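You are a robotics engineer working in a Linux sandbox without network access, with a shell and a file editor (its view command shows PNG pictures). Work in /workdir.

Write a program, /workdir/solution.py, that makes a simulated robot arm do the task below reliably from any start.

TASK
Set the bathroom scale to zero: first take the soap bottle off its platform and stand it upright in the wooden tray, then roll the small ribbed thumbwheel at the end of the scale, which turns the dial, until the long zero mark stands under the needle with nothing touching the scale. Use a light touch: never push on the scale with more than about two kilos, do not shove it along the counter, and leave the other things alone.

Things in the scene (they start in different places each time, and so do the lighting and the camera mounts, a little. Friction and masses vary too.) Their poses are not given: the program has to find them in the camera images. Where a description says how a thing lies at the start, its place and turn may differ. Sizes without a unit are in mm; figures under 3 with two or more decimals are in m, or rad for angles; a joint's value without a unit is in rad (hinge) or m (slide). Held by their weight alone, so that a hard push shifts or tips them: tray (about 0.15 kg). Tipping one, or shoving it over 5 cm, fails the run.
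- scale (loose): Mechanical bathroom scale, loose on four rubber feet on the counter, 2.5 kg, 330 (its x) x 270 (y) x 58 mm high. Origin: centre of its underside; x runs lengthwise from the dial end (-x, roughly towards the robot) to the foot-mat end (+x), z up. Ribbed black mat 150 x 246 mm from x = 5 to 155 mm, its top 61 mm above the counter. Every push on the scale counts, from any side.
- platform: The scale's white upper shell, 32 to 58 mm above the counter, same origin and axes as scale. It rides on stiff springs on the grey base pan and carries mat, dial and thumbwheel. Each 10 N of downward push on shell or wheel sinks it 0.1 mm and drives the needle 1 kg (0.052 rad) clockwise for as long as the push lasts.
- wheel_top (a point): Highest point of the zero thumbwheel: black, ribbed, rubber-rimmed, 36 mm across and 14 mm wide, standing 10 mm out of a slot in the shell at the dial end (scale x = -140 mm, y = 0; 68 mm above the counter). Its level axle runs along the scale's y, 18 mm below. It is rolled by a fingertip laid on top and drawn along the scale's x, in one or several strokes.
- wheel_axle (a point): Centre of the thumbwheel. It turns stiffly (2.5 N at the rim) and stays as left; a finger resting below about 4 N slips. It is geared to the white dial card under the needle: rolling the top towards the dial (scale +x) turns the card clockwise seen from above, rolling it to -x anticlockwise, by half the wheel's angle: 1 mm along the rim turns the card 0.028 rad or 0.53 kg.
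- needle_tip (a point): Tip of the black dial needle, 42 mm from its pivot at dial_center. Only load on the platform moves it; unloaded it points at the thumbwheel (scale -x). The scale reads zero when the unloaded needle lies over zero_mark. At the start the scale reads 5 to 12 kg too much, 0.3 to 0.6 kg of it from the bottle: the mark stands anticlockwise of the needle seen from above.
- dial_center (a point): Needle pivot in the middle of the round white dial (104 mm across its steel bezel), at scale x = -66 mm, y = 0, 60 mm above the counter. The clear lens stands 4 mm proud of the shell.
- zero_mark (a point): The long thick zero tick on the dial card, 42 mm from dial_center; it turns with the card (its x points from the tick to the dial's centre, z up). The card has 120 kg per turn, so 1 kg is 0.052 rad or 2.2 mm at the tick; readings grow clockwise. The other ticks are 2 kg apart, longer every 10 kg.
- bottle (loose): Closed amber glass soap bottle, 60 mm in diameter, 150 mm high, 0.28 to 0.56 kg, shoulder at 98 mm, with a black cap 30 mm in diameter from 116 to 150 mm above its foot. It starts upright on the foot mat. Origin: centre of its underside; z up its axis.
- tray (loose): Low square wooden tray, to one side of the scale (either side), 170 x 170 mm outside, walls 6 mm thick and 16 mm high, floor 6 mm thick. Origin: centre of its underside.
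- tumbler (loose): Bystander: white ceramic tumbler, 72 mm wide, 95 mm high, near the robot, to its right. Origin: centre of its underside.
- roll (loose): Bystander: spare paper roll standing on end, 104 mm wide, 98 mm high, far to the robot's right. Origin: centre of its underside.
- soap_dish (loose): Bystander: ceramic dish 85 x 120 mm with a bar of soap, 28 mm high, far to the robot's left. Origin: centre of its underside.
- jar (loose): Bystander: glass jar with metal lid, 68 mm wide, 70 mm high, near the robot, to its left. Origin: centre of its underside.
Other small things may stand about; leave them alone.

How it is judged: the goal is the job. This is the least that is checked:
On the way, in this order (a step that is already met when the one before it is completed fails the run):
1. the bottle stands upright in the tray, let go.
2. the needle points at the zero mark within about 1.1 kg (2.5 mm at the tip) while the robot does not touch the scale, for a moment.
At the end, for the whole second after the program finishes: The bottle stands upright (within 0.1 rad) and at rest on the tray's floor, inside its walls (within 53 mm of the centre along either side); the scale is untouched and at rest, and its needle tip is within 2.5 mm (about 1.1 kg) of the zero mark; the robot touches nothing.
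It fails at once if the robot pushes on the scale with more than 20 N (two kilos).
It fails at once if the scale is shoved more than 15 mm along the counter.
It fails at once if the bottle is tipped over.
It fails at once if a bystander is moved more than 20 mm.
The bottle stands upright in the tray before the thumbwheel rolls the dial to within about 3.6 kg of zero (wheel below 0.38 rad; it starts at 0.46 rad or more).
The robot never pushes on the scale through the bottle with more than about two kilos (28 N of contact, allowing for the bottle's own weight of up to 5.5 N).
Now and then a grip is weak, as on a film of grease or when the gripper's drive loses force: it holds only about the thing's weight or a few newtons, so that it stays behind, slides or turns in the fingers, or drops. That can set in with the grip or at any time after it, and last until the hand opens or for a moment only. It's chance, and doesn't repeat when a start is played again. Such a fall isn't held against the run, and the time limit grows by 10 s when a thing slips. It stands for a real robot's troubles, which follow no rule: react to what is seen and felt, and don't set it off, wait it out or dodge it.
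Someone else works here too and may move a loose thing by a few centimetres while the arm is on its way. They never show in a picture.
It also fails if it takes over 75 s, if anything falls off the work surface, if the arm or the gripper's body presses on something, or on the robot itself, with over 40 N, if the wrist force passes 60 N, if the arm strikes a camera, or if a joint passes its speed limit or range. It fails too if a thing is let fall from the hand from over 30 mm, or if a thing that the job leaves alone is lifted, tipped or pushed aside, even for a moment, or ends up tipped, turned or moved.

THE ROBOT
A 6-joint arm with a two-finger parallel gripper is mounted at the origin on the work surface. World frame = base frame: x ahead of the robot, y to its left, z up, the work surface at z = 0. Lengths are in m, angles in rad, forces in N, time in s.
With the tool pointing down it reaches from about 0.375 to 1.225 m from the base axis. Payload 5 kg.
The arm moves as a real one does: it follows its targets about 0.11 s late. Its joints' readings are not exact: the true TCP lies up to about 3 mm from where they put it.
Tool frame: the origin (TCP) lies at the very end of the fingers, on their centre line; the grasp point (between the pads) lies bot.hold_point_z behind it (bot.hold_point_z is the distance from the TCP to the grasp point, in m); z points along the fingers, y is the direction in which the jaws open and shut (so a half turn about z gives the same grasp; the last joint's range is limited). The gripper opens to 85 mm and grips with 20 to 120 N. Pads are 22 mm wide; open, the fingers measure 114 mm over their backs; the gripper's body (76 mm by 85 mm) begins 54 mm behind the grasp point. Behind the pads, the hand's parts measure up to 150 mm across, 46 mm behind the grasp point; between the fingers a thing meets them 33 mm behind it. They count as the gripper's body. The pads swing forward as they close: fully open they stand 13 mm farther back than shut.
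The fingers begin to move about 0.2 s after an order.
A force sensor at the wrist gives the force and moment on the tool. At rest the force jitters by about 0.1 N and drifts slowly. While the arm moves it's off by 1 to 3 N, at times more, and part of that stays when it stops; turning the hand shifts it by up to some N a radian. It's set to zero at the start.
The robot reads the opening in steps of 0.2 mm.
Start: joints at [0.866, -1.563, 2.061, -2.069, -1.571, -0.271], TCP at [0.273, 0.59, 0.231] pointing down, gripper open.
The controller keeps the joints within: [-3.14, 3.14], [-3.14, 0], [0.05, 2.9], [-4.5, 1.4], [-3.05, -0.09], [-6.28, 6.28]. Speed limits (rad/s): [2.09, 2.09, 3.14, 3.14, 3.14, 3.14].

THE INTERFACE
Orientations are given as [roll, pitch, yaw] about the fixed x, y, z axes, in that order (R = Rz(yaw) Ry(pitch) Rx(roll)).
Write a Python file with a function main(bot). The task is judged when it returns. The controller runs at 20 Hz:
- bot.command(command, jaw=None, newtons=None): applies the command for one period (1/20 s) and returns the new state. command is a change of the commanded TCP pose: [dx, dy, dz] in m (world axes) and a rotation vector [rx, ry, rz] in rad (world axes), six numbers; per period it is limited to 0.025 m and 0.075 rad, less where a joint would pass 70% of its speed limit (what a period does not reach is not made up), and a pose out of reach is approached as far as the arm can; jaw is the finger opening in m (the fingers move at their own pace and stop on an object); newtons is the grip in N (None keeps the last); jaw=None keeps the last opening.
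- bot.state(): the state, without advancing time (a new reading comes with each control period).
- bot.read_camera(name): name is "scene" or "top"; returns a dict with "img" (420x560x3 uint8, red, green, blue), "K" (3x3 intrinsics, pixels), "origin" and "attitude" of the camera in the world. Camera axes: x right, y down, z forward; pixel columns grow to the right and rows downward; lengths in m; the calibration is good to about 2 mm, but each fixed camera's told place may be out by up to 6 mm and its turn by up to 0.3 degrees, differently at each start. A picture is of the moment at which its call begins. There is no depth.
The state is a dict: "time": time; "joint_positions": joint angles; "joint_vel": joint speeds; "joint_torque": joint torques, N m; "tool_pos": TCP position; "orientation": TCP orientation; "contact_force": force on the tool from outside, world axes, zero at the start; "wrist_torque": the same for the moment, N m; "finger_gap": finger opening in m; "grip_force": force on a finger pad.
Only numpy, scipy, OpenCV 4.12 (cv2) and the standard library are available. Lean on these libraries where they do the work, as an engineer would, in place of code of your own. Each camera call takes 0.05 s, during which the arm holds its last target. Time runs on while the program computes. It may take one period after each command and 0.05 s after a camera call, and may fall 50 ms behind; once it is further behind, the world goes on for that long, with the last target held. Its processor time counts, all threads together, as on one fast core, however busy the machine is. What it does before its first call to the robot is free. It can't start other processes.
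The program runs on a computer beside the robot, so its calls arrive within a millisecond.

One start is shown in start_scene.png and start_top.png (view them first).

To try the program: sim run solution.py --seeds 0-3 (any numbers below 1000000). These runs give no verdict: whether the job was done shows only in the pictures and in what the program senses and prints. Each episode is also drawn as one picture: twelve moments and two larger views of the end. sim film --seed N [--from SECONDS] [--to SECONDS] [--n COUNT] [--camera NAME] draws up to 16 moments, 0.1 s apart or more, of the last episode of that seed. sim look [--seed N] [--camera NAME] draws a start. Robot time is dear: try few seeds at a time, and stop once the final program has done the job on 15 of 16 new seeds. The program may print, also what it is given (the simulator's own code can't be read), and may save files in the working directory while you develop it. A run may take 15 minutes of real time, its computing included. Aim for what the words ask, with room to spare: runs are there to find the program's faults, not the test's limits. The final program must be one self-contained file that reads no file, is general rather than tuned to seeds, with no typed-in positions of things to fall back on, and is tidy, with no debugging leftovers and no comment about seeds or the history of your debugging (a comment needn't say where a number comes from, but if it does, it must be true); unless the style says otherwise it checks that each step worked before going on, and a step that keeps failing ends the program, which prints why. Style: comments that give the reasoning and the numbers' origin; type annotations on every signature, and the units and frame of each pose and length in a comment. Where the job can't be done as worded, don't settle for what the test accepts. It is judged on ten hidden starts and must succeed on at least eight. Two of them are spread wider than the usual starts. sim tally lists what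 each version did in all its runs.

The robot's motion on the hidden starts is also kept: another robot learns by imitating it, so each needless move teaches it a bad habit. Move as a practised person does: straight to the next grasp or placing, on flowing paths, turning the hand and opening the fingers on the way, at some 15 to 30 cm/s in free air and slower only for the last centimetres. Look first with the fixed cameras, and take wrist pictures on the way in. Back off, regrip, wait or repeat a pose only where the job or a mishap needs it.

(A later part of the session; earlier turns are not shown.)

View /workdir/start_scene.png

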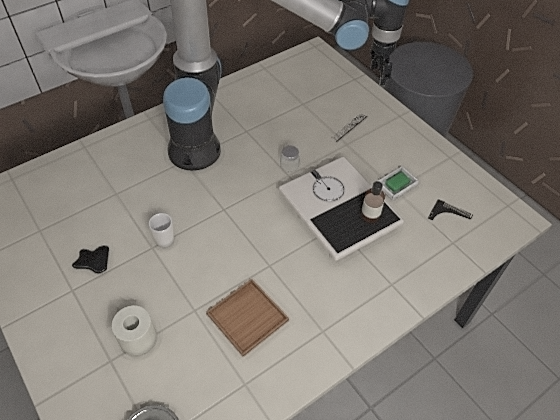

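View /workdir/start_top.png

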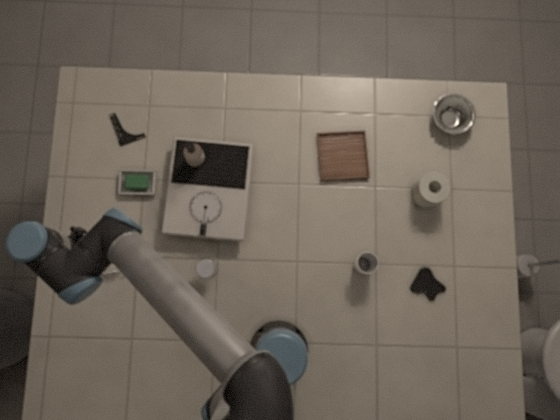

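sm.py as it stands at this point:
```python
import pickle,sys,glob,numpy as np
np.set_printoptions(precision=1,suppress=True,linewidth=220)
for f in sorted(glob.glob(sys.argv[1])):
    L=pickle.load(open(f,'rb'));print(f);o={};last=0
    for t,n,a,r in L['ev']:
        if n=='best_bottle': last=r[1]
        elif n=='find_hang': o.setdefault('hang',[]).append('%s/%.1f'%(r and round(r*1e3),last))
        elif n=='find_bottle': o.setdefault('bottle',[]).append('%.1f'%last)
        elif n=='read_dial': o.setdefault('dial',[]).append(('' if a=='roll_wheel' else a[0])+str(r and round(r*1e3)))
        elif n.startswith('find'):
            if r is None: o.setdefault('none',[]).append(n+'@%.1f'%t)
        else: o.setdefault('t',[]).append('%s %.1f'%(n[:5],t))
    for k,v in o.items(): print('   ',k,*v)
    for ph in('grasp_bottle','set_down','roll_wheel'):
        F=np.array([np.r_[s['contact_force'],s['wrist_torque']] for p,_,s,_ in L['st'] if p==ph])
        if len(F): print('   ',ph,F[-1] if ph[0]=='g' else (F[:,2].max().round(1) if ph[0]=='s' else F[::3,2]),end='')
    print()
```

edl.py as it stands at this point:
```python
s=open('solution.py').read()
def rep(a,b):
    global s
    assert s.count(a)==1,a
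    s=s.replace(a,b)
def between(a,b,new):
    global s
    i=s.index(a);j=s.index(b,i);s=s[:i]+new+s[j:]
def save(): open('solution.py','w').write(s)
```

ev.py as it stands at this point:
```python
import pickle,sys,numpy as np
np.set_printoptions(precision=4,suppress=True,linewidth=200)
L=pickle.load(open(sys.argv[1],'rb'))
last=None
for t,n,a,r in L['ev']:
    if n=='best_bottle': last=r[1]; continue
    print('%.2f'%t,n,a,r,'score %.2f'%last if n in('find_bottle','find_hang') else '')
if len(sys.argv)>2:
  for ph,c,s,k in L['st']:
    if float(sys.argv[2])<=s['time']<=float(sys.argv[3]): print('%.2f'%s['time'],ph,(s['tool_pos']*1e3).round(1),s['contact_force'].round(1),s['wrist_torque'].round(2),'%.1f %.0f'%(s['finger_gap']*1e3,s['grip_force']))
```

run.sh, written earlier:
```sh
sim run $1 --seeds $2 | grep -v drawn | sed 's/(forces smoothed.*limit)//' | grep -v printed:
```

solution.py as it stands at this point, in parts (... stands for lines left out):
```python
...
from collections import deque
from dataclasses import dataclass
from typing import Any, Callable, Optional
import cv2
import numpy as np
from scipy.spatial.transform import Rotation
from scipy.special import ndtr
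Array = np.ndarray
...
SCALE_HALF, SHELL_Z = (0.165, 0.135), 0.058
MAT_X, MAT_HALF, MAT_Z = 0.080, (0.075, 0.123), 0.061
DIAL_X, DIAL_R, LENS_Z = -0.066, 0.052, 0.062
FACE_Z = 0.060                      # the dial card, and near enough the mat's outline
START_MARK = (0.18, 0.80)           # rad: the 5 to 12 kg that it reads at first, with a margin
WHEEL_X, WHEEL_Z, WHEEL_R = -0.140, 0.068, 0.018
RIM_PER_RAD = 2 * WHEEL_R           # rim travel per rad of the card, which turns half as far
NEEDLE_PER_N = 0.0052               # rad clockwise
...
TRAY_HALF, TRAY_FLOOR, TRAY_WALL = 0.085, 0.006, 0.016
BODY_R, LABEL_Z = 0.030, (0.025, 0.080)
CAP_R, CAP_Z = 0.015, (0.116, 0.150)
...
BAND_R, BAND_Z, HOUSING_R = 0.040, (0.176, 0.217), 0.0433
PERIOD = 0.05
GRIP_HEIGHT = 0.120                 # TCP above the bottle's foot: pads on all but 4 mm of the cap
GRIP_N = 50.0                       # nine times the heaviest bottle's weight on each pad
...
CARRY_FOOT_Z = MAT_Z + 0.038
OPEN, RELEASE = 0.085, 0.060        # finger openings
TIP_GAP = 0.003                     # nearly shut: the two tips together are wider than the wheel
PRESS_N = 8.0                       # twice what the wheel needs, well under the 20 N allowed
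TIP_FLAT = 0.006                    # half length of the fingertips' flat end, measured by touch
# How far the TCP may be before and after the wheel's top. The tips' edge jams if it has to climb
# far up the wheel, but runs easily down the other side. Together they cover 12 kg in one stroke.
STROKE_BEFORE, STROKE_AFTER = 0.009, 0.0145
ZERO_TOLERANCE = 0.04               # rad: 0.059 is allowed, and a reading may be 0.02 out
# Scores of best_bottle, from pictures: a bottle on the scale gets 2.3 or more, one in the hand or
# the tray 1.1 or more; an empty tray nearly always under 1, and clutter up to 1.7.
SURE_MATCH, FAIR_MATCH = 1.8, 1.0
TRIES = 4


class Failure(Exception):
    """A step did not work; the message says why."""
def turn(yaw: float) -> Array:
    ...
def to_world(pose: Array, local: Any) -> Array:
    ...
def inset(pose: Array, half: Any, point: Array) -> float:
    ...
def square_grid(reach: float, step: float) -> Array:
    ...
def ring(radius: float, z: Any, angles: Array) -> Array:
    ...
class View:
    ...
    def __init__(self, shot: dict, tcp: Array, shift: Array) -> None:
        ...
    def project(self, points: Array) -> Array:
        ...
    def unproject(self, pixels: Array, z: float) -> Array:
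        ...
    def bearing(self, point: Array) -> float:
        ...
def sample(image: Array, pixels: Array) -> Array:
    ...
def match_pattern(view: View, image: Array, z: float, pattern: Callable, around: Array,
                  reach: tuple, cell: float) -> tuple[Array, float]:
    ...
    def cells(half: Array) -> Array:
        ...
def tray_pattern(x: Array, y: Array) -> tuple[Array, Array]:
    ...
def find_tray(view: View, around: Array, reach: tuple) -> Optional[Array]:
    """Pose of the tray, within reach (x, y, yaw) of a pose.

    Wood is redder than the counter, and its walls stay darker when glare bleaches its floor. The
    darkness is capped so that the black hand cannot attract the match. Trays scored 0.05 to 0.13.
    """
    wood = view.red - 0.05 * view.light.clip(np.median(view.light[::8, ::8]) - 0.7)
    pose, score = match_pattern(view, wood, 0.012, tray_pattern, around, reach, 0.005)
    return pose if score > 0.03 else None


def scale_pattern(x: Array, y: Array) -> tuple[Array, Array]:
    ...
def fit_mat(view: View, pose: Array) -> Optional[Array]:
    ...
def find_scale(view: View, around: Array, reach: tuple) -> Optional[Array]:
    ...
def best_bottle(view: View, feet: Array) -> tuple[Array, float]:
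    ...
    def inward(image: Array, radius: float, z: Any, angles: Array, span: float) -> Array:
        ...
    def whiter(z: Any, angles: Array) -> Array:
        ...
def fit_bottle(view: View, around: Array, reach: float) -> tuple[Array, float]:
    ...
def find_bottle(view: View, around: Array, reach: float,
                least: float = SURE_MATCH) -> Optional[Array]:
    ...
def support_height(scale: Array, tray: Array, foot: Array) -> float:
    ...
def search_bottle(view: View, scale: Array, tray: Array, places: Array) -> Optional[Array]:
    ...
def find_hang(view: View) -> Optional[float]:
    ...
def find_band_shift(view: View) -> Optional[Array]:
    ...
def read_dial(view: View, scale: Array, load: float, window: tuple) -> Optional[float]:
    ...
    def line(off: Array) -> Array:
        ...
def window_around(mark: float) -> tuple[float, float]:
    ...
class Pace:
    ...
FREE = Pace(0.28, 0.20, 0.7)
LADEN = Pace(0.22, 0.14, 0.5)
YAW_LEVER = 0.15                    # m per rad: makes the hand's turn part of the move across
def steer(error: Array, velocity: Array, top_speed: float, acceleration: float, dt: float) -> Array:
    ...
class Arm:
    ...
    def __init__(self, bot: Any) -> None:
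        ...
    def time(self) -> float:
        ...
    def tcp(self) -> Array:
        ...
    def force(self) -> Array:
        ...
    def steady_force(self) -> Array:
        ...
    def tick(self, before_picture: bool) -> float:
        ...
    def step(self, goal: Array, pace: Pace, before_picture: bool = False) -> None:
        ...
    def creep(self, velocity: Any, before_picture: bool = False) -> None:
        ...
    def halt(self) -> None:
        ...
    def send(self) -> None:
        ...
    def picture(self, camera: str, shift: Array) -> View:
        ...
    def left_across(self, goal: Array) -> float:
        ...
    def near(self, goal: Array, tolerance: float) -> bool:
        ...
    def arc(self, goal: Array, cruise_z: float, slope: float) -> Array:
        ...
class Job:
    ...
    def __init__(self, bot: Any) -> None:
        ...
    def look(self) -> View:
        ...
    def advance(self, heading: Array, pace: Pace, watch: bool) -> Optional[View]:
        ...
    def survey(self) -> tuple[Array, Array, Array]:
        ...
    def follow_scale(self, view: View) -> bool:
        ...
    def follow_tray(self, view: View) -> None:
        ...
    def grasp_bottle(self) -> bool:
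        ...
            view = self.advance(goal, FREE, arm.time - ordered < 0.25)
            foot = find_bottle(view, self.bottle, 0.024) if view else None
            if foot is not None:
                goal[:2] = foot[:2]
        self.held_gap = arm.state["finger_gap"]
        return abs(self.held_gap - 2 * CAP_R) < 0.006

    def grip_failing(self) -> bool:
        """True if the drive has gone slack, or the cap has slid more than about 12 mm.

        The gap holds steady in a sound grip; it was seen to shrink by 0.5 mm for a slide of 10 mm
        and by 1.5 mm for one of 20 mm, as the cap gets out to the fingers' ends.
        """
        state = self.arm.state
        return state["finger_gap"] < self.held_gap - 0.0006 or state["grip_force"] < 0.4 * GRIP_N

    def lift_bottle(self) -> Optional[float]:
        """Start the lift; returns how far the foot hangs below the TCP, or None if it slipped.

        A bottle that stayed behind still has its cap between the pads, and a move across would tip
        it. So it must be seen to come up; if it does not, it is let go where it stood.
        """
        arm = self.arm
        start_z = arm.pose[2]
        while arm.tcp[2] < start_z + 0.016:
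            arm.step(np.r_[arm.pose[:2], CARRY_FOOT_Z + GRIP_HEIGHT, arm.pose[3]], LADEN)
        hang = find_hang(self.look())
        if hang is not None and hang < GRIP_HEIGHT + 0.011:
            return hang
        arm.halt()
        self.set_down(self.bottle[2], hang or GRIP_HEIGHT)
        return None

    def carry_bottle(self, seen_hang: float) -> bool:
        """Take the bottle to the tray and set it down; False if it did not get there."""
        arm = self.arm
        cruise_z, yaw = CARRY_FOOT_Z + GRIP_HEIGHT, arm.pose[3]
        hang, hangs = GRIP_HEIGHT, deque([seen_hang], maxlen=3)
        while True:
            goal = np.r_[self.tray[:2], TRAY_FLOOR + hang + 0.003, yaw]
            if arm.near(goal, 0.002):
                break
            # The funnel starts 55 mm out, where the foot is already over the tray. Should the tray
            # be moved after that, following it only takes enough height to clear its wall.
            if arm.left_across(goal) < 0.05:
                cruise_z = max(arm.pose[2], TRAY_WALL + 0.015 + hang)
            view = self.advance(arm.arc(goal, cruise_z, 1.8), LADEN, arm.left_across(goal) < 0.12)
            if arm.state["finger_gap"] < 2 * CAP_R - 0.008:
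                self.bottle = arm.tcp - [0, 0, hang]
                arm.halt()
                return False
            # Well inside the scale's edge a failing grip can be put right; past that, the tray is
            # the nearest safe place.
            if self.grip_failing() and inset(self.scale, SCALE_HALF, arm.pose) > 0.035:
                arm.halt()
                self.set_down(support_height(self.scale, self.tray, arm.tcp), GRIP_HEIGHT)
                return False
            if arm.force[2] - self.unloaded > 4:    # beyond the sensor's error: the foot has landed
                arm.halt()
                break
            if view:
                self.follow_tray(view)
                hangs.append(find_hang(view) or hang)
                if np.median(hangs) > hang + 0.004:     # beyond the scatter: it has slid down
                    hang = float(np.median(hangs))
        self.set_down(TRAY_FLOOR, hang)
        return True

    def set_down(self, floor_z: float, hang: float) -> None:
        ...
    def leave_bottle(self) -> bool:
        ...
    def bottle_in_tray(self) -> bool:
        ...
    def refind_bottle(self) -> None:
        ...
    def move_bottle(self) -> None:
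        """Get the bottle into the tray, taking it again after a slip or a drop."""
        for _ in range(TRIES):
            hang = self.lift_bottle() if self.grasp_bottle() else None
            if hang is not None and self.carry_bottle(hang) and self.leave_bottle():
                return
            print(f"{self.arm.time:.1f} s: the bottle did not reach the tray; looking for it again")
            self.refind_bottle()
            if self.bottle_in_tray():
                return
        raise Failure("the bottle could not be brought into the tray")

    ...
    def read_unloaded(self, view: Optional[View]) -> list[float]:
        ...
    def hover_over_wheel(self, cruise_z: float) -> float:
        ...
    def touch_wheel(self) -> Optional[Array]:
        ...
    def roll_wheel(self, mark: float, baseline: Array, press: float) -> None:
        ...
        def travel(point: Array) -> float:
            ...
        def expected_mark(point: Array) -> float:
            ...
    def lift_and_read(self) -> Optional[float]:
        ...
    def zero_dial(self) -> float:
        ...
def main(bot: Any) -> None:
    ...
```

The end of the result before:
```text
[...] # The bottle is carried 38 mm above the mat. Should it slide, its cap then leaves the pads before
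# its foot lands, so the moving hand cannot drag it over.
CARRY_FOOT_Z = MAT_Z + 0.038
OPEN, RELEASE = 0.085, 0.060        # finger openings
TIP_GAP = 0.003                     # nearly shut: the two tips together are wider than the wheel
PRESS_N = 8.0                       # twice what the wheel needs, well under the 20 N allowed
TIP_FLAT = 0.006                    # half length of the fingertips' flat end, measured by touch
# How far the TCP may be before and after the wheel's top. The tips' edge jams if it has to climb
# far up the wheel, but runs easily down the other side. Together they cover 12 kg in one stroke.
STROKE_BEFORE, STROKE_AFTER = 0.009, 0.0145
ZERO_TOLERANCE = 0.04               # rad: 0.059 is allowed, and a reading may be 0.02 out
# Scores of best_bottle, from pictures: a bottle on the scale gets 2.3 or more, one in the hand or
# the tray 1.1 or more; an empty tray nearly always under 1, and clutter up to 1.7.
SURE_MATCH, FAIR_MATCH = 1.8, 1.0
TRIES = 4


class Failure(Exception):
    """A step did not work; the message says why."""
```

```bash
cd /workdir; python3 - <<'E'
import pickle,cv2,numpy as np
from solution import *
L=pickle.load(open('log/r_1468_195.pkl','rb'));I=[(s,c) for n,t,s,c in L['im'] if t=='refind_bottle']
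cv2.imwrite('a.png',np.hstack([cv2.resize(I[k][1]['img'][150:350,200:400],None,fx=3,fy=3) for k in(0,2,-1)])[...,::-1])
s,c=I[-1];v=View(c,s['tool_pos'],np.zeros(2));v.shift=find_band_shift(v);print(s['tool_pos'])
for z in(0,.06): print(sorted([(round(q,2),f.round(3).tolist()) for f,q in (fit_bottle(v,np.r_[s['tool_pos'][:2]+o,z],.04) for o in square_grid(.075,.075))])[-2:])
print([r for t,n,a,r in L['ev'] if n=='find_scale'][-1])
E
```

View /workdir/a.png

```text
[ 0.60485427 -0.0083236   0.21901222]
[(1.44, [0.547, 0.075, 0.0]), (1.63, [0.607, -0.008, 0.0])]
[(1.58, [0.635, -0.032, 0.06]), (1.59, [0.635, -0.032, 0.06])]
[ 0.52438774 -0.22866395 -0.47812235]
```

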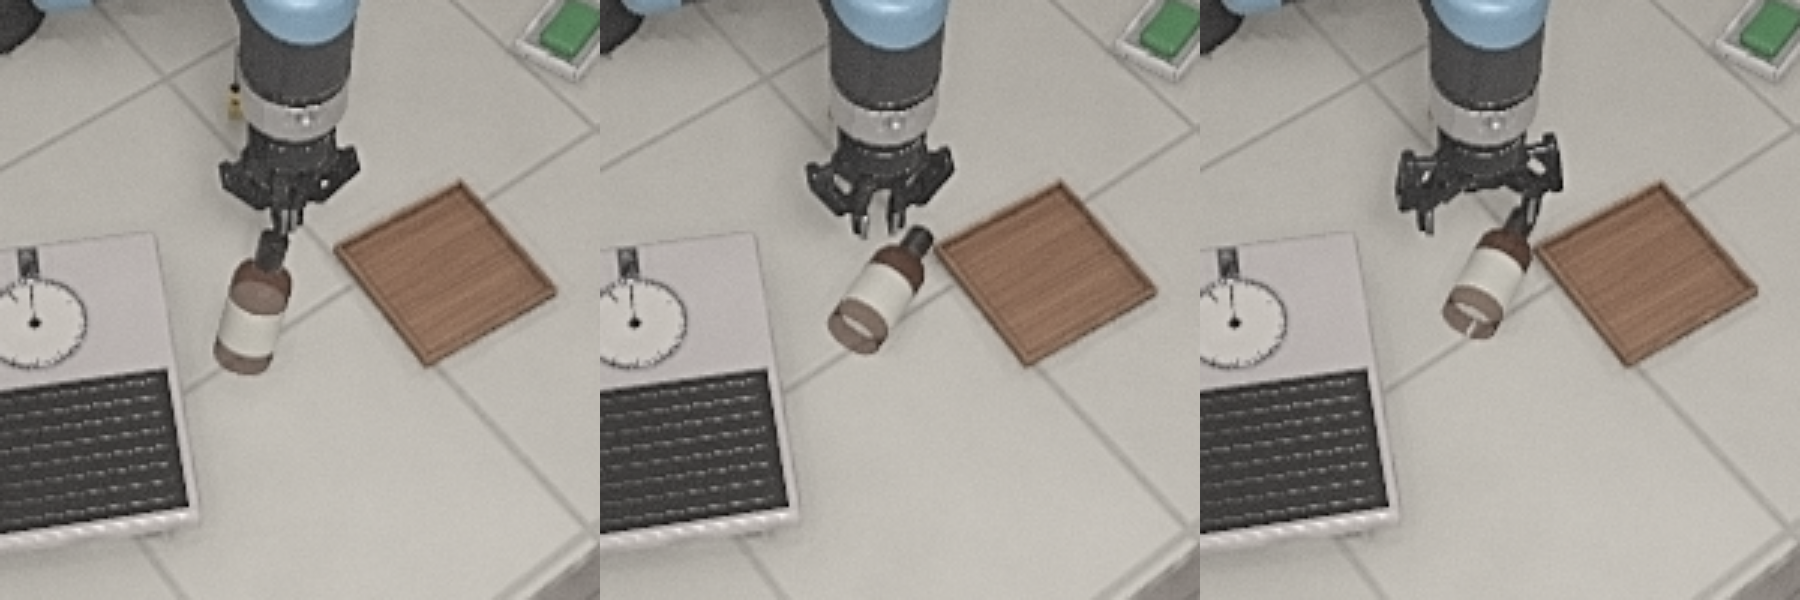

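```bash
cd /workdir; sed -i 's/Trays scored 0.05 to 0.13/Trays scored 0.05 to 0.14/; s/and clutter up to 1.7\./and clutter up to about 1.7./' solution.py; awk 'length>100{print FNR}' solution.py; sim run solution.py --seeds 1000-1015 | sed 's/(forces smoothed.*limit)//' | grep -v printed: | tee final.txt; sim tally | tail -3
```

```text
seed 1000: ran (14.8 s, 0.1 s of it while the program computed)
  peaks : {'wrist_N': 11.03, 'joint_speed': 0.32}; upsets: ['tray was moved 30 mm at 4.8 s']
    Done: the bottle is in the tray and the dial reads -0.04 kg.
seed 1001: ran (17.75 s, 0.1 s of it while the program computed)
  peaks : {'wrist_N': 10.47, 'joint_speed': 0.38}; upsets: ['tray was moved 31 mm at 7.7 s']
    Done: the bottle is in the tray and the dial reads -0.25 kg.
seed 1002: ran (13.89 s, 0.09 s of it while the program computed)
  peaks : {'wrist_N': 25.46, 'joint_speed': 0.25}
    Done: the bottle is in the tray and the dial reads -0.05 kg.
seed 1003: ran (15.41 s, 0.11 s of it while the program computed)
  peaks : {'wrist_N': 11.93, 'joint_speed': 0.33}; upsets: ['tray was moved 34 mm at 1.7 s']
    Done: the bottle is in the tray and the dial reads -0.07 kg.
seed 1004: ran (16.95 s, 0.1 s of it while the program computed)
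  peaks : {'wrist_N': 9.58, 'joint_speed': 0.36}; upsets: ['tray was moved 32 mm at 7.3 s']
    Done: the bottle is in the tray and the dial reads -0.35 kg.
seed 1005: ran (17.3 s, 0.1 s of it while the program computed)
  peaks : {'wrist_N': 10.88, 'joint_speed': 0.31}
    Done: the bottle is in the tray and the dial reads -0.24 kg.
seed 1006: ran (15.43 s, 0.08 s of it while the program computed)
  peaks : {'wrist_N': 10.05, 'joint_speed': 0.35}; upsets: ['tray was moved 27 mm at 5.6 s']
    Done: the bottle is in the tray and the dial reads -0.26 kg.
seed 1007: ran (14.38 s, 0.08 s of it while the program computed)
  peaks : {'wrist_N': 11.92, 'joint_speed': 0.29}; upsets: ['tray was moved 19 mm at 4.7 s']
    Done: the bottle is in the tray and the dial reads -0.25 kg.
seed 1008: ran (14.61 s, 0.11 s of it while the program computed)
  peaks : {'wrist_N': 10.77, 'joint_speed': 0.26}; upsets: ['tray was moved 19 mm at 5.0 s']
    Done: the bottle is in the tray and the dial reads -0.28 kg.
seed 1009: ran (14.6 s, 0.1 s of it while the program computed)
  peaks : {'wrist_N': 12.11, 'joint_speed': 0.34}; upsets: ['tray was moved 32 mm at 5.6 s']
    Done: the bottle is in the tray and the dial reads +0.01 kg.
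seed 1010: ran (14.23 s, 0.08 s of it while the program computed)
  peaks : {'wrist_N': 10.74, 'joint_speed': 0.24}
    Done: the bottle is in the tray and the dial reads -0.19 kg.
seed 1011: ran (14.78 s, 0.08 s of it while the program computed)
  peaks : {'wrist_N': 10.11, 'joint_speed': 0.29}; upsets: ['tray was moved 32 mm at 5.7 s']
    Done: the bottle is in the tray and the dial reads -0.06 kg.
seed 1012: ran (15.09 s, 0.09 s of it while the program computed)
  peaks : {'wrist_N': 10.76, 'joint_speed': 0.34}
    Done: the bottle is in the tray and the dial reads -0.23 kg.
seed 1013: ran (15.64 s, 0.09 s of it while the program computed)
  peaks : {'wrist_N': 11.21, 'joint_speed': 0.3}; upsets: ['tray was moved 30 mm at 6.3 s']
    Done: the bottle is in the tray and the dial reads -0.34 kg.
seed 1014: ran (14.39 s, 0.09 s of it while the program computed)
  peaks : {'wrist_N': 11.91, 'joint_speed': 0.26}
    Done: the bottle is in the tray and the dial reads -0.05 kg.
seed 1015: ran (15.37 s, 0.07 s of it while the program computed)
  peaks : {'wrist_N': 10.33, 'joint_speed': 0.31}; upsets: ['tray was moved 29 mm at 5.8 s']
    Done: the bottle is in the tray and the dial reads -0.36 kg.
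seed 1000 drawn, picture: /workdir/pics/film_69_1000.png
seed 1001 drawn, picture: /workdir/pics/film_69_1001.png
seed 1002 drawn, picture: /workdir/pics/film_69_1002.png
seed 1003 drawn, picture: /workdir/pics/film_69_1003.png
seed 1004 drawn, picture: /workdir/pics/film_69_1004.png
seed 1005 drawn, picture: /workdir/pics/film_69_1005.png
seed 1006 drawn, picture: /workdir/pics/film_69_1006.png
seed 1007 drawn, picture: /workdir/pics/film_69_1007.png
seed 1008 drawn, picture: /workdir/pics/film_69_1008.png
seed 1009 drawn, picture: /workdir/pics/film_69_1009.png
seed 1010 drawn, picture: /workdir/pics/film_69_1010.png
seed 1011 drawn, picture: /workdir/pics/film_69_1011.png
seed 1012 drawn, picture: /workdir/pics/film_69_1012.png
seed 1013 drawn, picture: /workdir/pics/film_69_1013.png
seed 1014 drawn, picture: /workdir/pics/film_69_1014.png
seed 1015 drawn, picture: /workdir/pics/film_69_1015.png
16 run
version 12, f2.py: 1 runs, on seeds 23; peak wrist force 7 N, highest fall 63 mm, largest shift of a thing to be left alone 0 mm
version 13, f1.py: 1 runs, on seeds 2; peak wrist force 11 N, highest fall 0 mm, largest shift of a thing to be left alone 0 mm
version 14, solution.py as it stands: 16 runs, on seeds 1000-1015; peak wrist force 26 N, highest fall 0 mm, largest shift of a thing to be left alone 0 mm
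```

```bash
cd /workdir; sim film --seed 1002 --from 3 --to 8 --n 16; python3 - <<'E'
import cv2,numpy as np
I=[cv2.imread('pics/film_69_%d.png'%s)[675+130:675+390,600+140:600+500] for s in range(1000,1016)]
cv2.imwrite('a.png',cv2.resize(np.vstack([np.hstack(I[k:k+4]) for k in range(0,16,4)]),None,fx=1.35,fy=1.35,interpolation=cv2.INTER_CUBIC))
E
cp pics/part_*_1002.png b.png; mv log/* old; cat solution.py devtail.py > dev.py; sh run.sh dev.py 1002; python3 sm.py 'log/*'
```

View /workdir/a.png

View /workdir/b.png

```text
picture: /workdir/pics/part_1_1002.png
seed 1002: ran (13.89 s, 0.09 s of it while the program computed)
  peaks : {'wrist_N': 9.94, 'joint_speed': 0.26}
    Done: the bottle is in the tray and the dial reads +0.18 kg.
    log/r_1689_573.pkl
1 run
log/r_1689_573.pkl
    t surve 0.1 grasp 3.7 set_d 6.8 carry 6.8 leave 7.2 hover 9.5 touch 10.4 roll_ 11.7 lift_ 12.6
    bottle 3.9 3.8 3.8 3.8 3.8 3.8 2.8
    hang 116/2.9 115/2.9 116/3.1 120/3.1 119/2.6 120/2.4 119/2.4
    dial h328 h332 h332 h332 h332 326 311 236 169 107 26 l9 l9 l9
    grasp_bottle [-0.3 -0.7 -5.2 -0.  -0.  -0. ]    set_down 11.3    roll_wheel [5.5 9.1 8.6 8.2 8.2 8.2 6.5]
```

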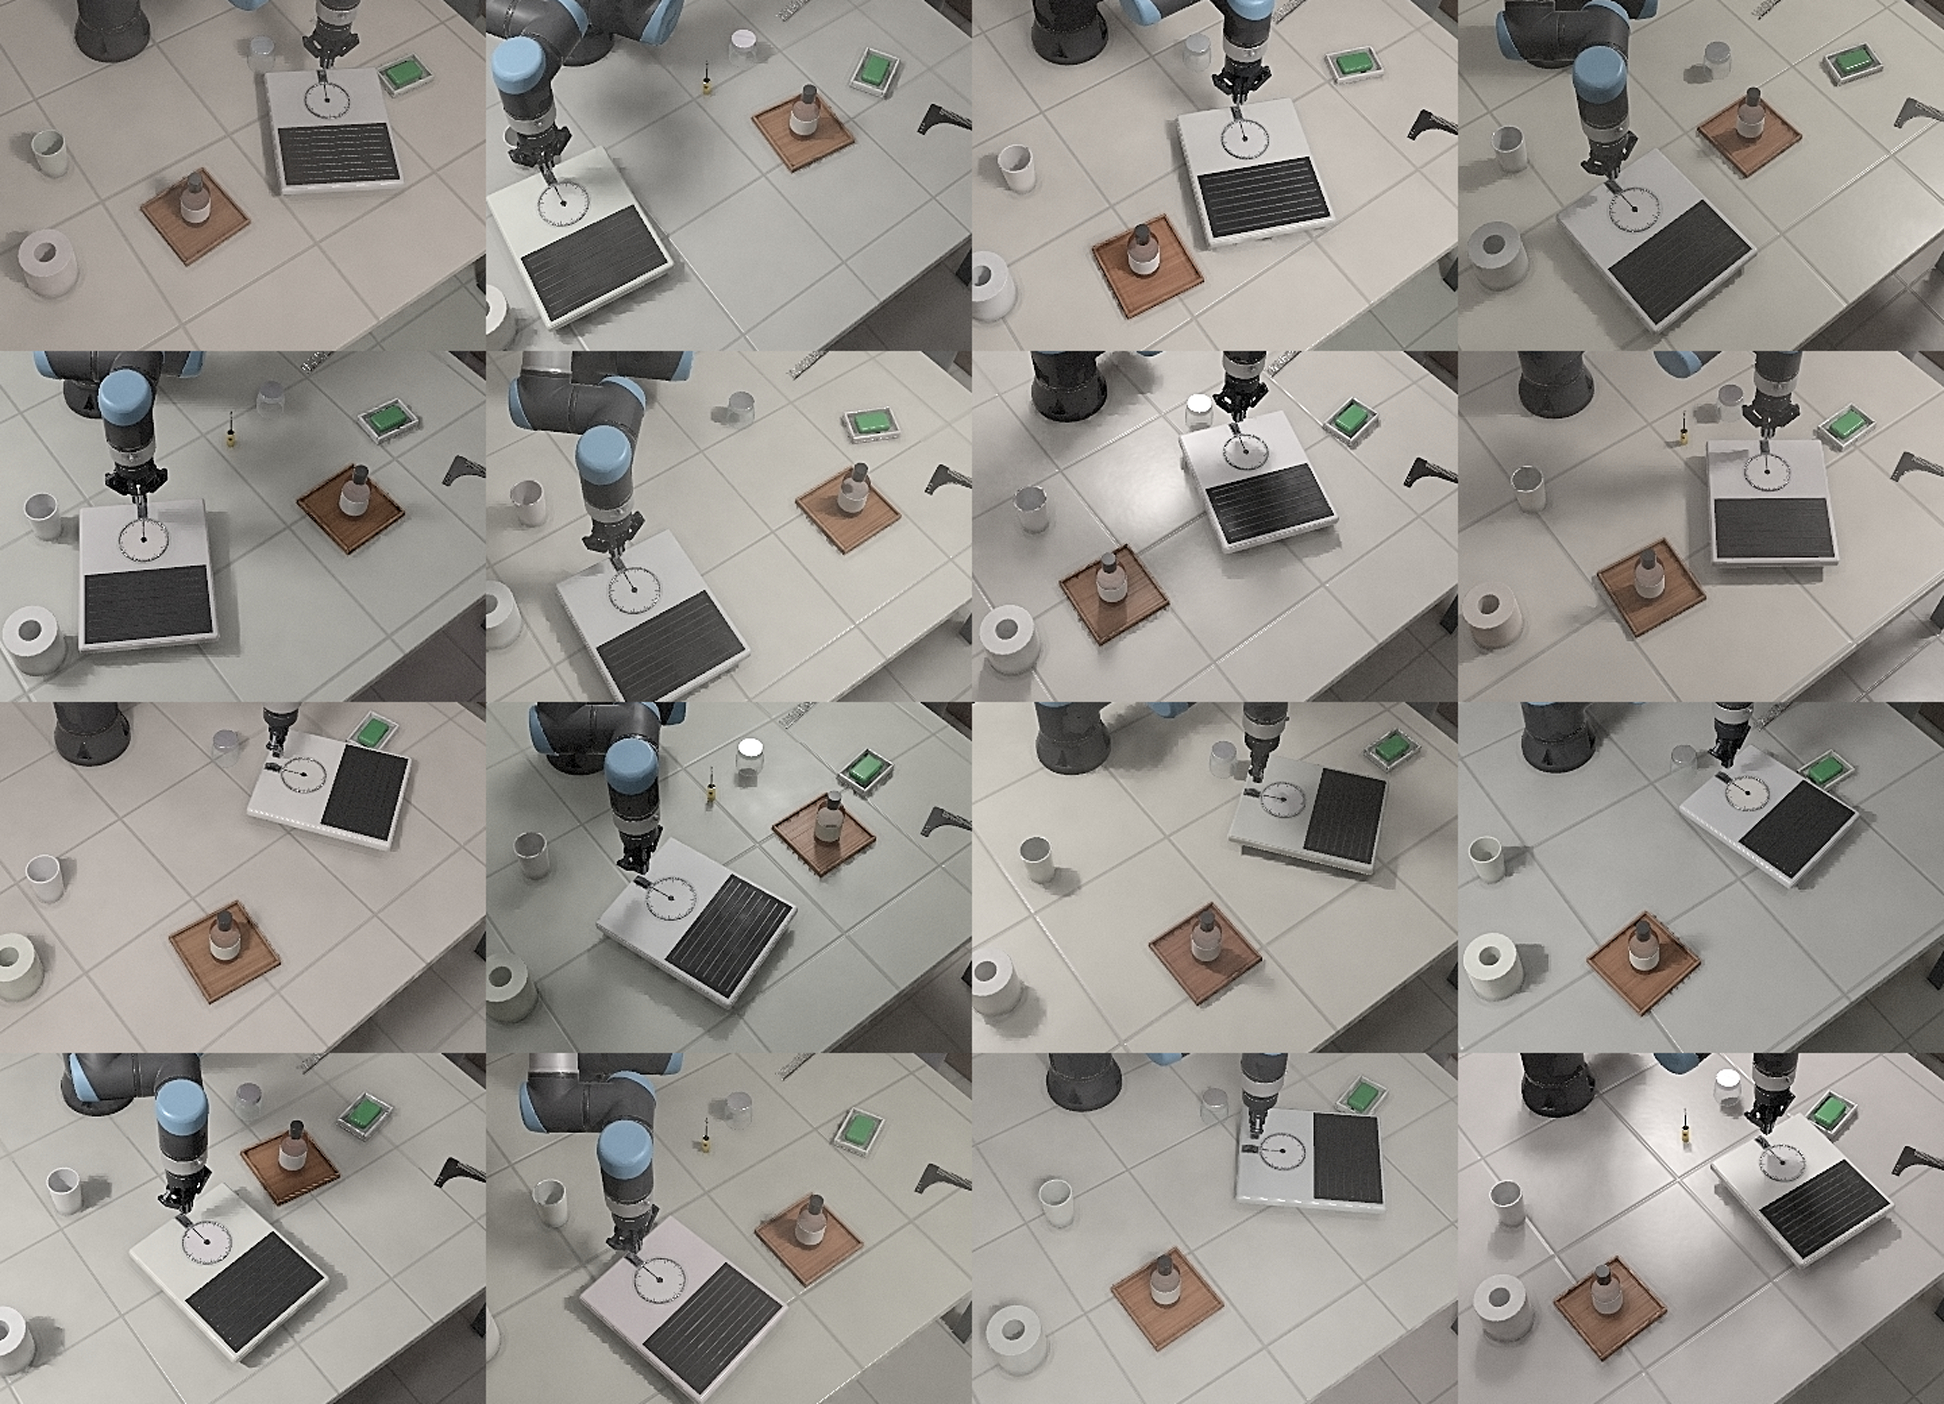

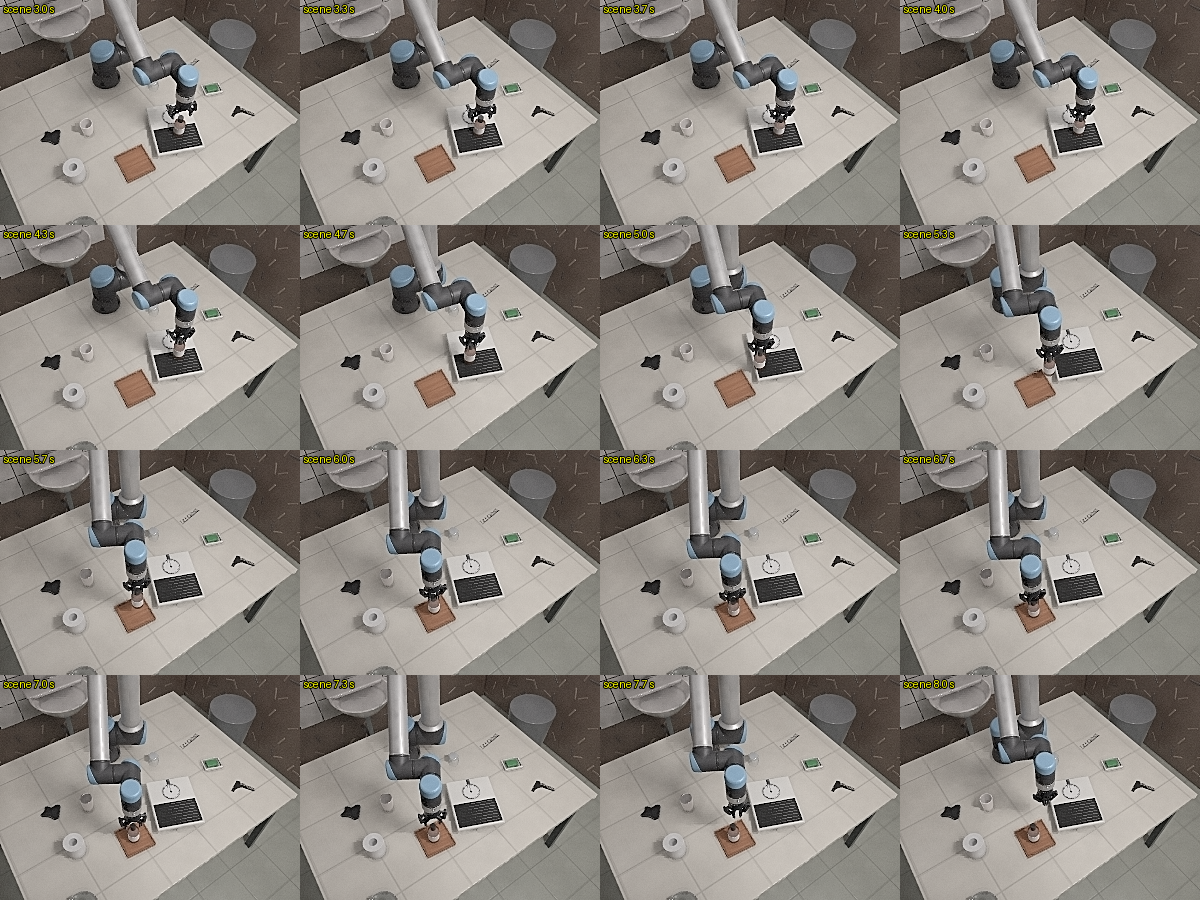

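```bash
cd /workdir; cat > ed.py <<'E'
from edl import *
between("    def grip_failing","    def lift_bottle",'''    def slide(self) -> float:
        """How far, at most, the cap has slid down the pads since it was gripped.

        The gap holds steady in a sound grip and shrinks as the cap gets out to the fingers' ends:
        by 0.3 mm for a slide of 5 mm, 0.5 mm for 10 mm and 1.5 mm for 20 mm, as seen in slips.
        """
        shrink = self.held_gap - self.arm.state["finger_gap"]
        return float(np.clip(20 * shrink, 0, CAP_Z[1] - GRIP_HEIGHT))

''')
rep("""            goal = np.r_[self.tray[:2], TRAY_FLOOR + hang + 0.003, yaw]
""","""            # The fast descent ends 3 mm short of the lowest that the foot is seen or felt to hang.
            reach = max(hang, GRIP_HEIGHT + self.slide())
            goal = np.r_[self.tray[:2], TRAY_FLOOR + reach + 0.003, yaw]
""")
rep("TRAY_WALL + 0.015 + hang)","TRAY_WALL + 0.015 + reach)")
rep("""            if self.grip_failing() and inset(""","""            failing = self.slide() > 0.012 or arm.state["grip_force"] < 0.4 * GRIP_N
            if failing and inset(""")
rep("""            if arm.force[2] - self.unloaded > 4:    # beyond the sensor's error: the foot has landed
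""","""            # A push beyond the sensor's error, or a late slide: the foot is down, or about to be.
            if arm.force[2] - self.unloaded > 4 or arm.pose[2] < goal[2] - 0.002:
""")
rep("""        self.set_down(TRAY_FLOOR, hang)
""","""        if self.slide() > 0.002:
            print(f"{arm.time:.1f} s: the bottle slid in the fingers; setting it down from higher")
        self.set_down(TRAY_FLOOR, hang)
""")
save()
E
python3 ed.py; awk 'length>100{print FNR}' solution.py
cat > fault3.py <<'E'

_cmd=Spy.command
F={'on':False}
def _faulty(s,c,jaw=None,newtons=None):
    r=dict(_cmd(s,c,jaw=jaw,newtons=newtons))
    if PH[0]=='carry_bottle' and c[2]<0 and r['tool_pos'][2]<.165: F['on']=True
    if F['on'] and PH[0]=='carry_bottle': r['finger_gap']-=.001
    return r
Spy.command=_faulty
E
mv log/* old; cat solution.py devtail.py fault3.py > f1.py; sh run.sh f1.py 1002; python3 ev.py log/*.pkl 5.8 9 | grep '\] \[' | awk 'NR%3==0'
```

```text
seed 1002: ran (15.77 s, 0.07 s of it while the program computed)
  peaks : {'wrist_N': 9.77, 'joint_speed': 0.26}
    6.1 s: the bottle slid in the fingers; setting it down from higher
    Done: the bottle is in the tray and the dial reads +0.18 kg.
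    log/r_1689_573.pkl
1 run
5.92 carry_bottle [ 635.  -188.7  181.5] [ 0.2 -0.7 -4. ] [-0.04  0.03 -0.  ] 28.7 50
6.12 set_down [ 634.8 -194.   155. ] [-0.1 -1.1 -5.9] [-0.1  -0.04 -0.  ] 28.7 50
6.28 set_down [ 634.5 -194.4  147.5] [-0.1 -0.  -4.8] [-0.02 -0.03 -0.01] 28.7 50
6.42 set_down [ 634.7 -194.5  146. ] [-0.3  0.2 -4.4] [-0.   -0.03  0.01] 28.7 50
6.58 set_down [ 634.7 -194.5  144.5] [-0.3 -0.1 -4.5] [-0.   -0.01  0.  ] 28.7 50
6.72 set_down [ 634.7 -194.5  143. ] [-0.4  0.2 -4.6] [-0. -0.  0.] 28.7 50
6.88 set_down [ 634.7 -194.5  141.5] [-0.3 -0.2 -4.3] [-0.02 -0.03 -0.01] 28.7 50
7.03 set_down [ 634.7 -194.5  140. ] [-0.4 -0.2 -4.5] [-0.   -0.02  0.  ] 28.7 50
7.17 set_down [ 634.7 -194.5  138.5] [-0.4 -0.2 -4.6] [-0.01 -0.01  0.01] 28.7 50
7.33 set_down [ 634.7 -194.5  137.1] [-0.6 -0.1 -4.8] [ 0.01 -0.01 -0.01] 28.7 50
7.47 set_down [ 634.7 -194.5  135.6] [-0.5  0.  -5. ] [-0.02 -0.02 -0.  ] 28.7 50
7.62 set_down [ 634.7 -194.5  134.1] [-0.4  0.1 -4.7] [-0.02 -0.02 -0.02] 28.7 50
7.78 set_down [ 634.7 -194.5  132.6] [-0.1 -0.  -4.6] [-0.01 -0.03 -0.  ] 28.7 50
7.92 set_down [ 634.7 -194.5  131.1] [-0.5 -0.3 -4.3] [-0.01 -0.02  0.  ] 28.7 50
8.07 set_down [ 634.7 -194.5  129.6] [-0.2 -0.2 -4.6] [-0.01 -0.02  0.01] 28.7 50
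8.22 set_down [ 634.7 -194.5  128.1] [-0.1 -0.4 -4.8] [-0.   -0.04  0.  ] 28.7 50
8.38 set_down [ 634.7 -194.5  126.6] [-0.8  0.1 -4.8] [-0.02 -0.01  0.02] 28.7 50
8.53 set_down [ 635.2 -194.7  126.3] [-1.4  1.1  3.8] [ 0.34  0.38 -0.03] 28.7 51
8.68 set_down [ 634.8 -194.5  126.2] [-0.2 -0.2  0.2] [ 0.02  0.   -0.  ] 34.6 0
8.82 leave_bottle [ 634.7 -194.5  126.8] [-0.3 -0.1 -0.7] [ 0.   -0.01 -0.  ] 56.7 0
8.97 leave_bottle [ 634.6 -194.4  137.4] [-0.1  0.1 -1.2] [ 0.01 -0.    0.  ] 60.0 0
```

```bash
cd /workdir; python3 - <<'E'
import pickle,glob,numpy as np,collections
C=collections.Counter()
for f in glob.glob('old/r_*'):
    L=pickle.load(open(f,'rb'));t=[t for t,n,a,r in L['ev'] if n=='grasp_bottle'][0]
    S=[s for _,_,s,_ in L['st'] if s['time']>=t-1e-6][:4]
    C[tuple('%.1f/%d'%(s['finger_gap']*1e3,round(s['grip_force'],-1)) for s in S)]+=1
for k,v in C.items(): print(v,k)
E
```

```text
29 ('28.7/50', '28.7/50', '28.7/50', '28.7/50')
1 ('28.9/50', '28.9/50', '28.9/50', '28.9/50')
1 ('33.1/0', '33.0/0', '33.0/0', '33.0/0')
1 ('29.0/50', '28.9/50', '28.9/50', '28.9/50')
```

```bash
cd /workdir; sim run solution.py --seeds 2000-2015 | sed 's/(forces smoothed.*limit)//' | grep -v printed: | grep -v drawn; sim tally | tail -2; python3 - <<'E'
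import cv2,numpy as np,glob
I=[cv2.imread(glob.glob('pics/film_*_%d.png'%s)[0])[675+130:675+390,600+140:600+500] for s in range(2000,2016)]
cv2.imwrite('a.png',cv2.resize(np.vstack([np.hstack(I[k:k+4]) for k in range(0,16,4)]),None,fx=1.35,fy=1.35,interpolation=cv2.INTER_CUBIC))
E
grep -n -i -E 'seed|debug|open\(|pickle' solution.py
```

View /workdir/a.png

```text
seed 2000: ran (14.07 s, 0.12 s of it while the program computed)
  peaks : {'wrist_N': 9.36, 'joint_speed': 0.26}; upsets: ['tray was moved 18 mm at 4.7 s']
    Done: the bottle is in the tray and the dial reads -0.43 kg.
seed 2001: ran (14.94 s, 0.09 s of it while the program computed)
  peaks : {'wrist_N': 10.36, 'joint_speed': 0.25}
    Done: the bottle is in the tray and the dial reads -0.28 kg.
seed 2002: ran (14.78 s, 0.08 s of it while the program computed)
  peaks : {'wrist_N': 10.97, 'joint_speed': 0.29}
    Done: the bottle is in the tray and the dial reads -0.08 kg.
seed 2003: ran (15.05 s, 0.1 s of it while the program computed)
  peaks : {'wrist_N': 9.68, 'joint_speed': 0.32}
    Done: the bottle is in the tray and the dial reads -0.21 kg.
seed 2004: ran (14.13 s, 0.08 s of it while the program computed)
  peaks : {'wrist_N': 11.63, 'joint_speed': 0.3}; upsets: ['tray was moved 35 mm at 4.7 s']
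    5.9 s: the bottle slid in the fingers; setting it down from higher
    Done: the bottle is in the tray and the dial reads -0.27 kg.
seed 2005: ran (15.58 s, 0.08 s of it while the program computed)
  peaks : {'wrist_N': 11.49, 'joint_speed': 0.31}; upsets: ['tray was moved 27 mm at 6.6 s']
    Done: the bottle is in the tray and the dial reads -0.10 kg.
seed 2006: ran (15.53 s, 0.08 s of it while the program computed)
  peaks : {'wrist_N': 10.21, 'joint_speed': 0.34}; upsets: ['tray was moved 24 mm at 1.5 s']
    Done: the bottle is in the tray and the dial reads -0.26 kg.
seed 2007: ran (15.45 s, 0.1 s of it while the program computed)
  peaks : {'wrist_N': 10.24, 'joint_speed': 0.31}; upsets: ['tray was moved 34 mm at 5.4 s']
    6.8 s: the bottle slid in the fingers; setting it down from higher
    Done: the bottle is in the tray and the dial reads -0.40 kg.
seed 2008: ran (14.63 s, 0.08 s of it while the program computed)
  peaks : {'wrist_N': 11.6, 'joint_speed': 0.34}
    Done: the bottle is in the tray and the dial reads -0.50 kg.
seed 2009: ran (14.31 s, 0.11 s of it while the program computed)
  peaks : {'wrist_N': 11.12, 'joint_speed': 0.36}; upsets: ['tray was moved 31 mm at 2.0 s']
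    Done: the bottle is in the tray and the dial reads -0.23 kg.
seed 2010: ran (14.72 s, 0.07 s of it while the program computed)
  peaks : {'wrist_N': 11.4, 'joint_speed': 0.33}
    Done: the bottle is in the tray and the dial reads -0.36 kg.
seed 2011: ran (15.48 s, 0.08 s of it while the program computed)
  peaks : {'wrist_N': 12.74, 'joint_speed': 0.31}; upsets: ['tray was moved 30 mm at 6.1 s']
    Done: the bottle is in the tray and the dial reads -0.35 kg.
seed 2012: ran (15.7 s, 0.1 s of it while the program computed)
  peaks : {'wrist_N': 9.74, 'joint_speed': 0.34}
    Done: the bottle is in the tray and the dial reads +0.05 kg.
seed 2013: ran (13.95 s, 0.1 s of it while the program computed)
  peaks : {'wrist_N': 11.5, 'joint_speed': 0.32}; upsets: ['tray was moved 24 mm at 5.2 s']
    Done: the bottle is in the tray and the dial reads +0.12 kg.
seed 2014: ran (15.5 s, 0.1 s of it while the program computed)
  peaks : {'wrist_N': 11.97, 'joint_speed': 0.33}; upsets: ['tray was moved 28 mm at 6.4 s']
    Done: the bottle is in the tray and the dial reads -0.09 kg.
seed 2015: ran (14.58 s, 0.08 s of it while the program computed)
  peaks : {'wrist_N': 10.78, 'joint_speed': 0.23}; upsets: ['tray was moved 31 mm at 5.2 s']
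    Done: the bottle is in the tray and the dial reads -0.31 kg.
16 run
version 16, f1.py: 1 runs, on seeds 1002; peak wrist force 10 N, highest fall 0 mm, largest shift of a thing to be left alone 0 mm
version 17, solution.py as it stands: 16 runs, on seeds 2000-2015; peak wrist force 13 N, highest fall 0 mm, largest shift of a thing to be left alone 0 mm
```

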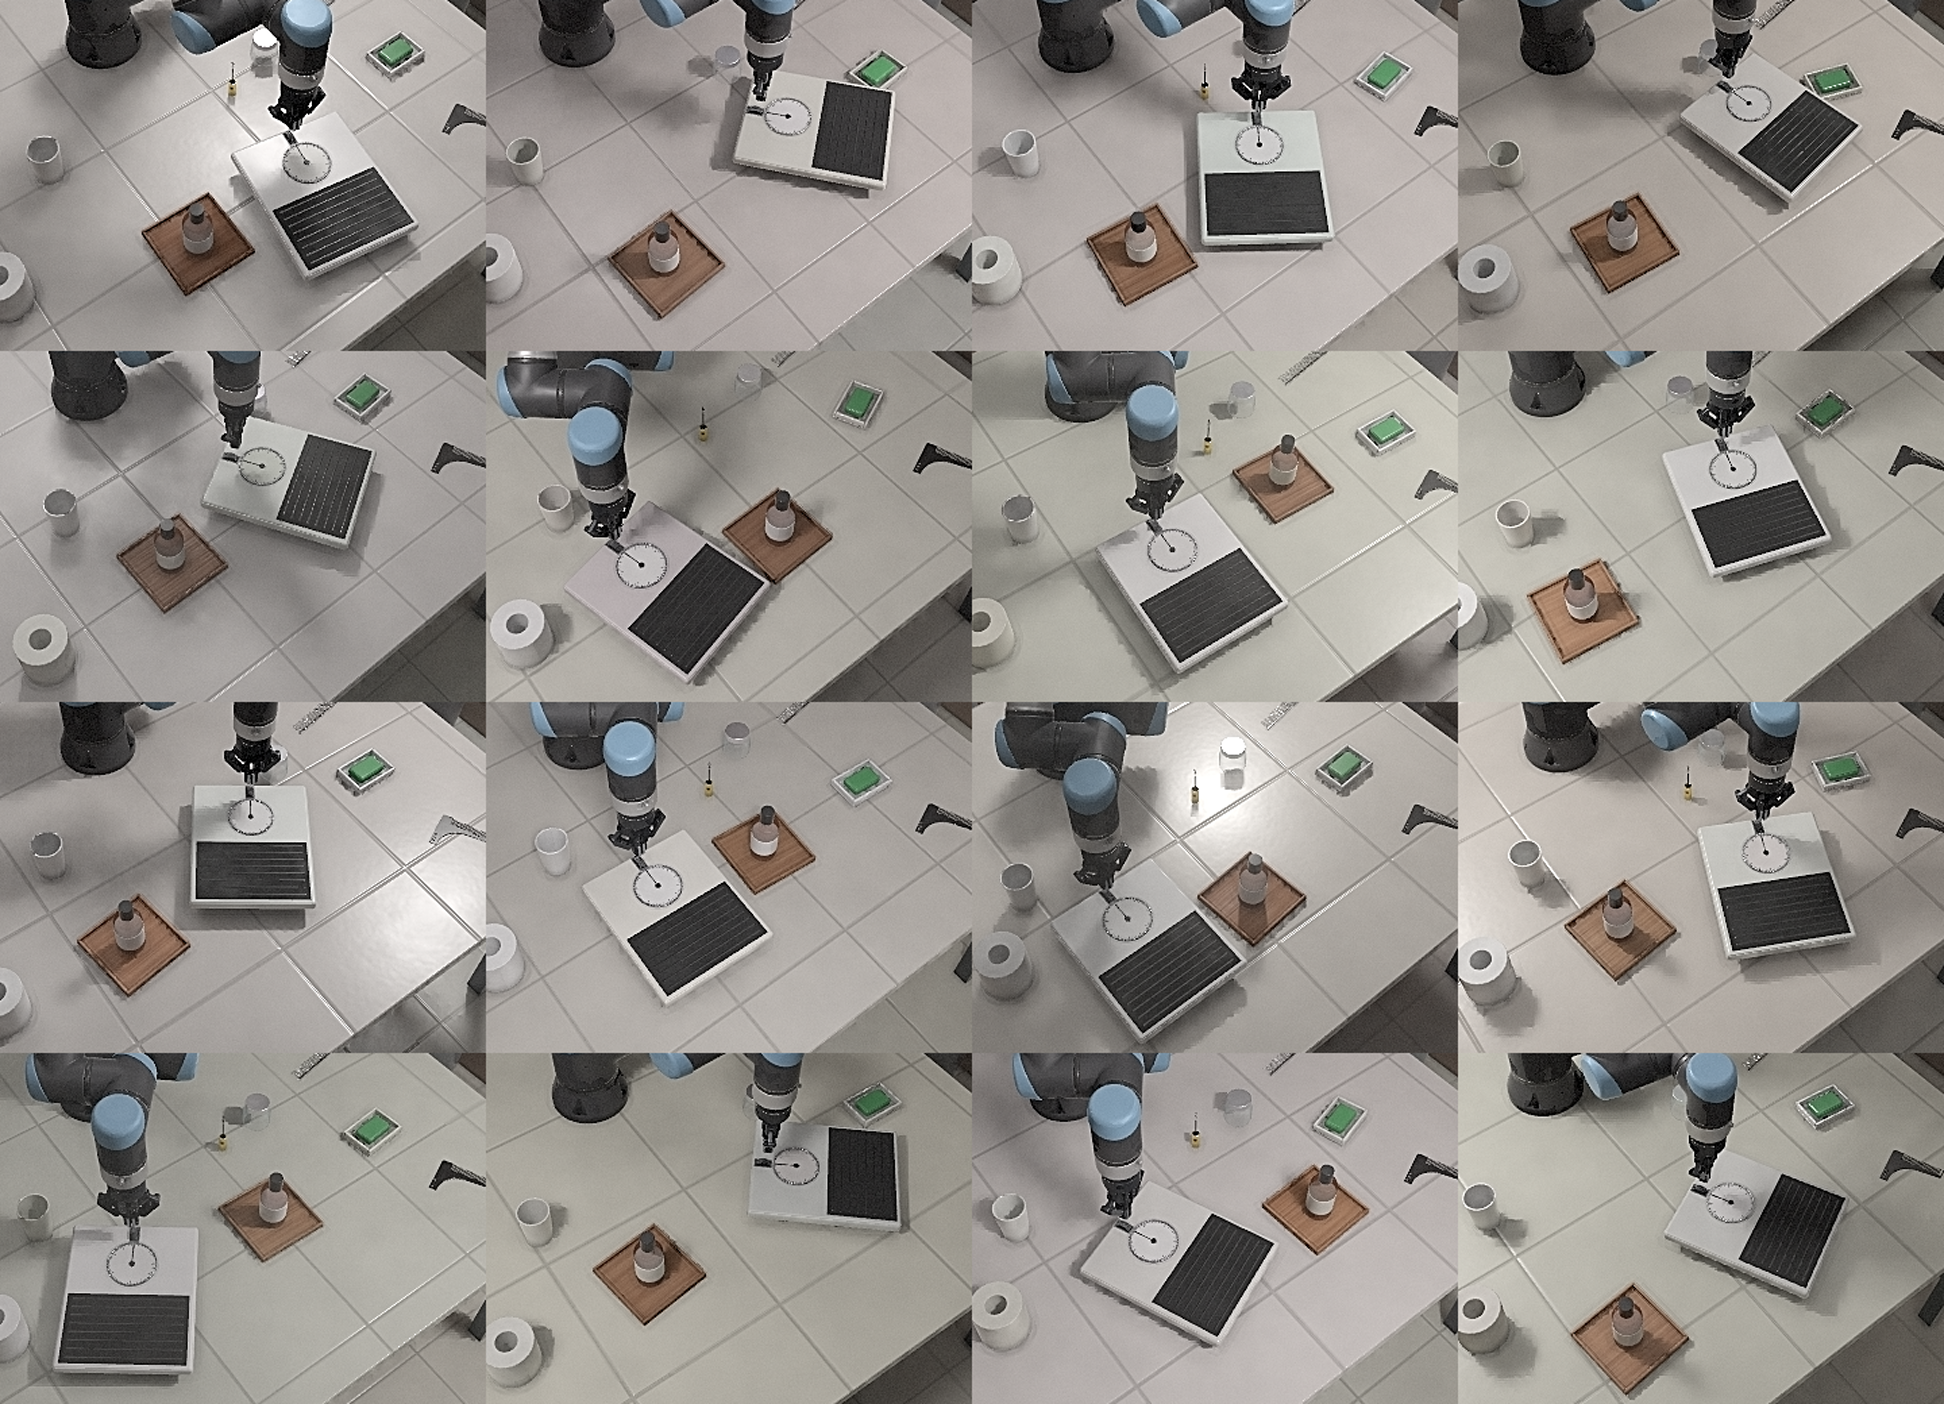

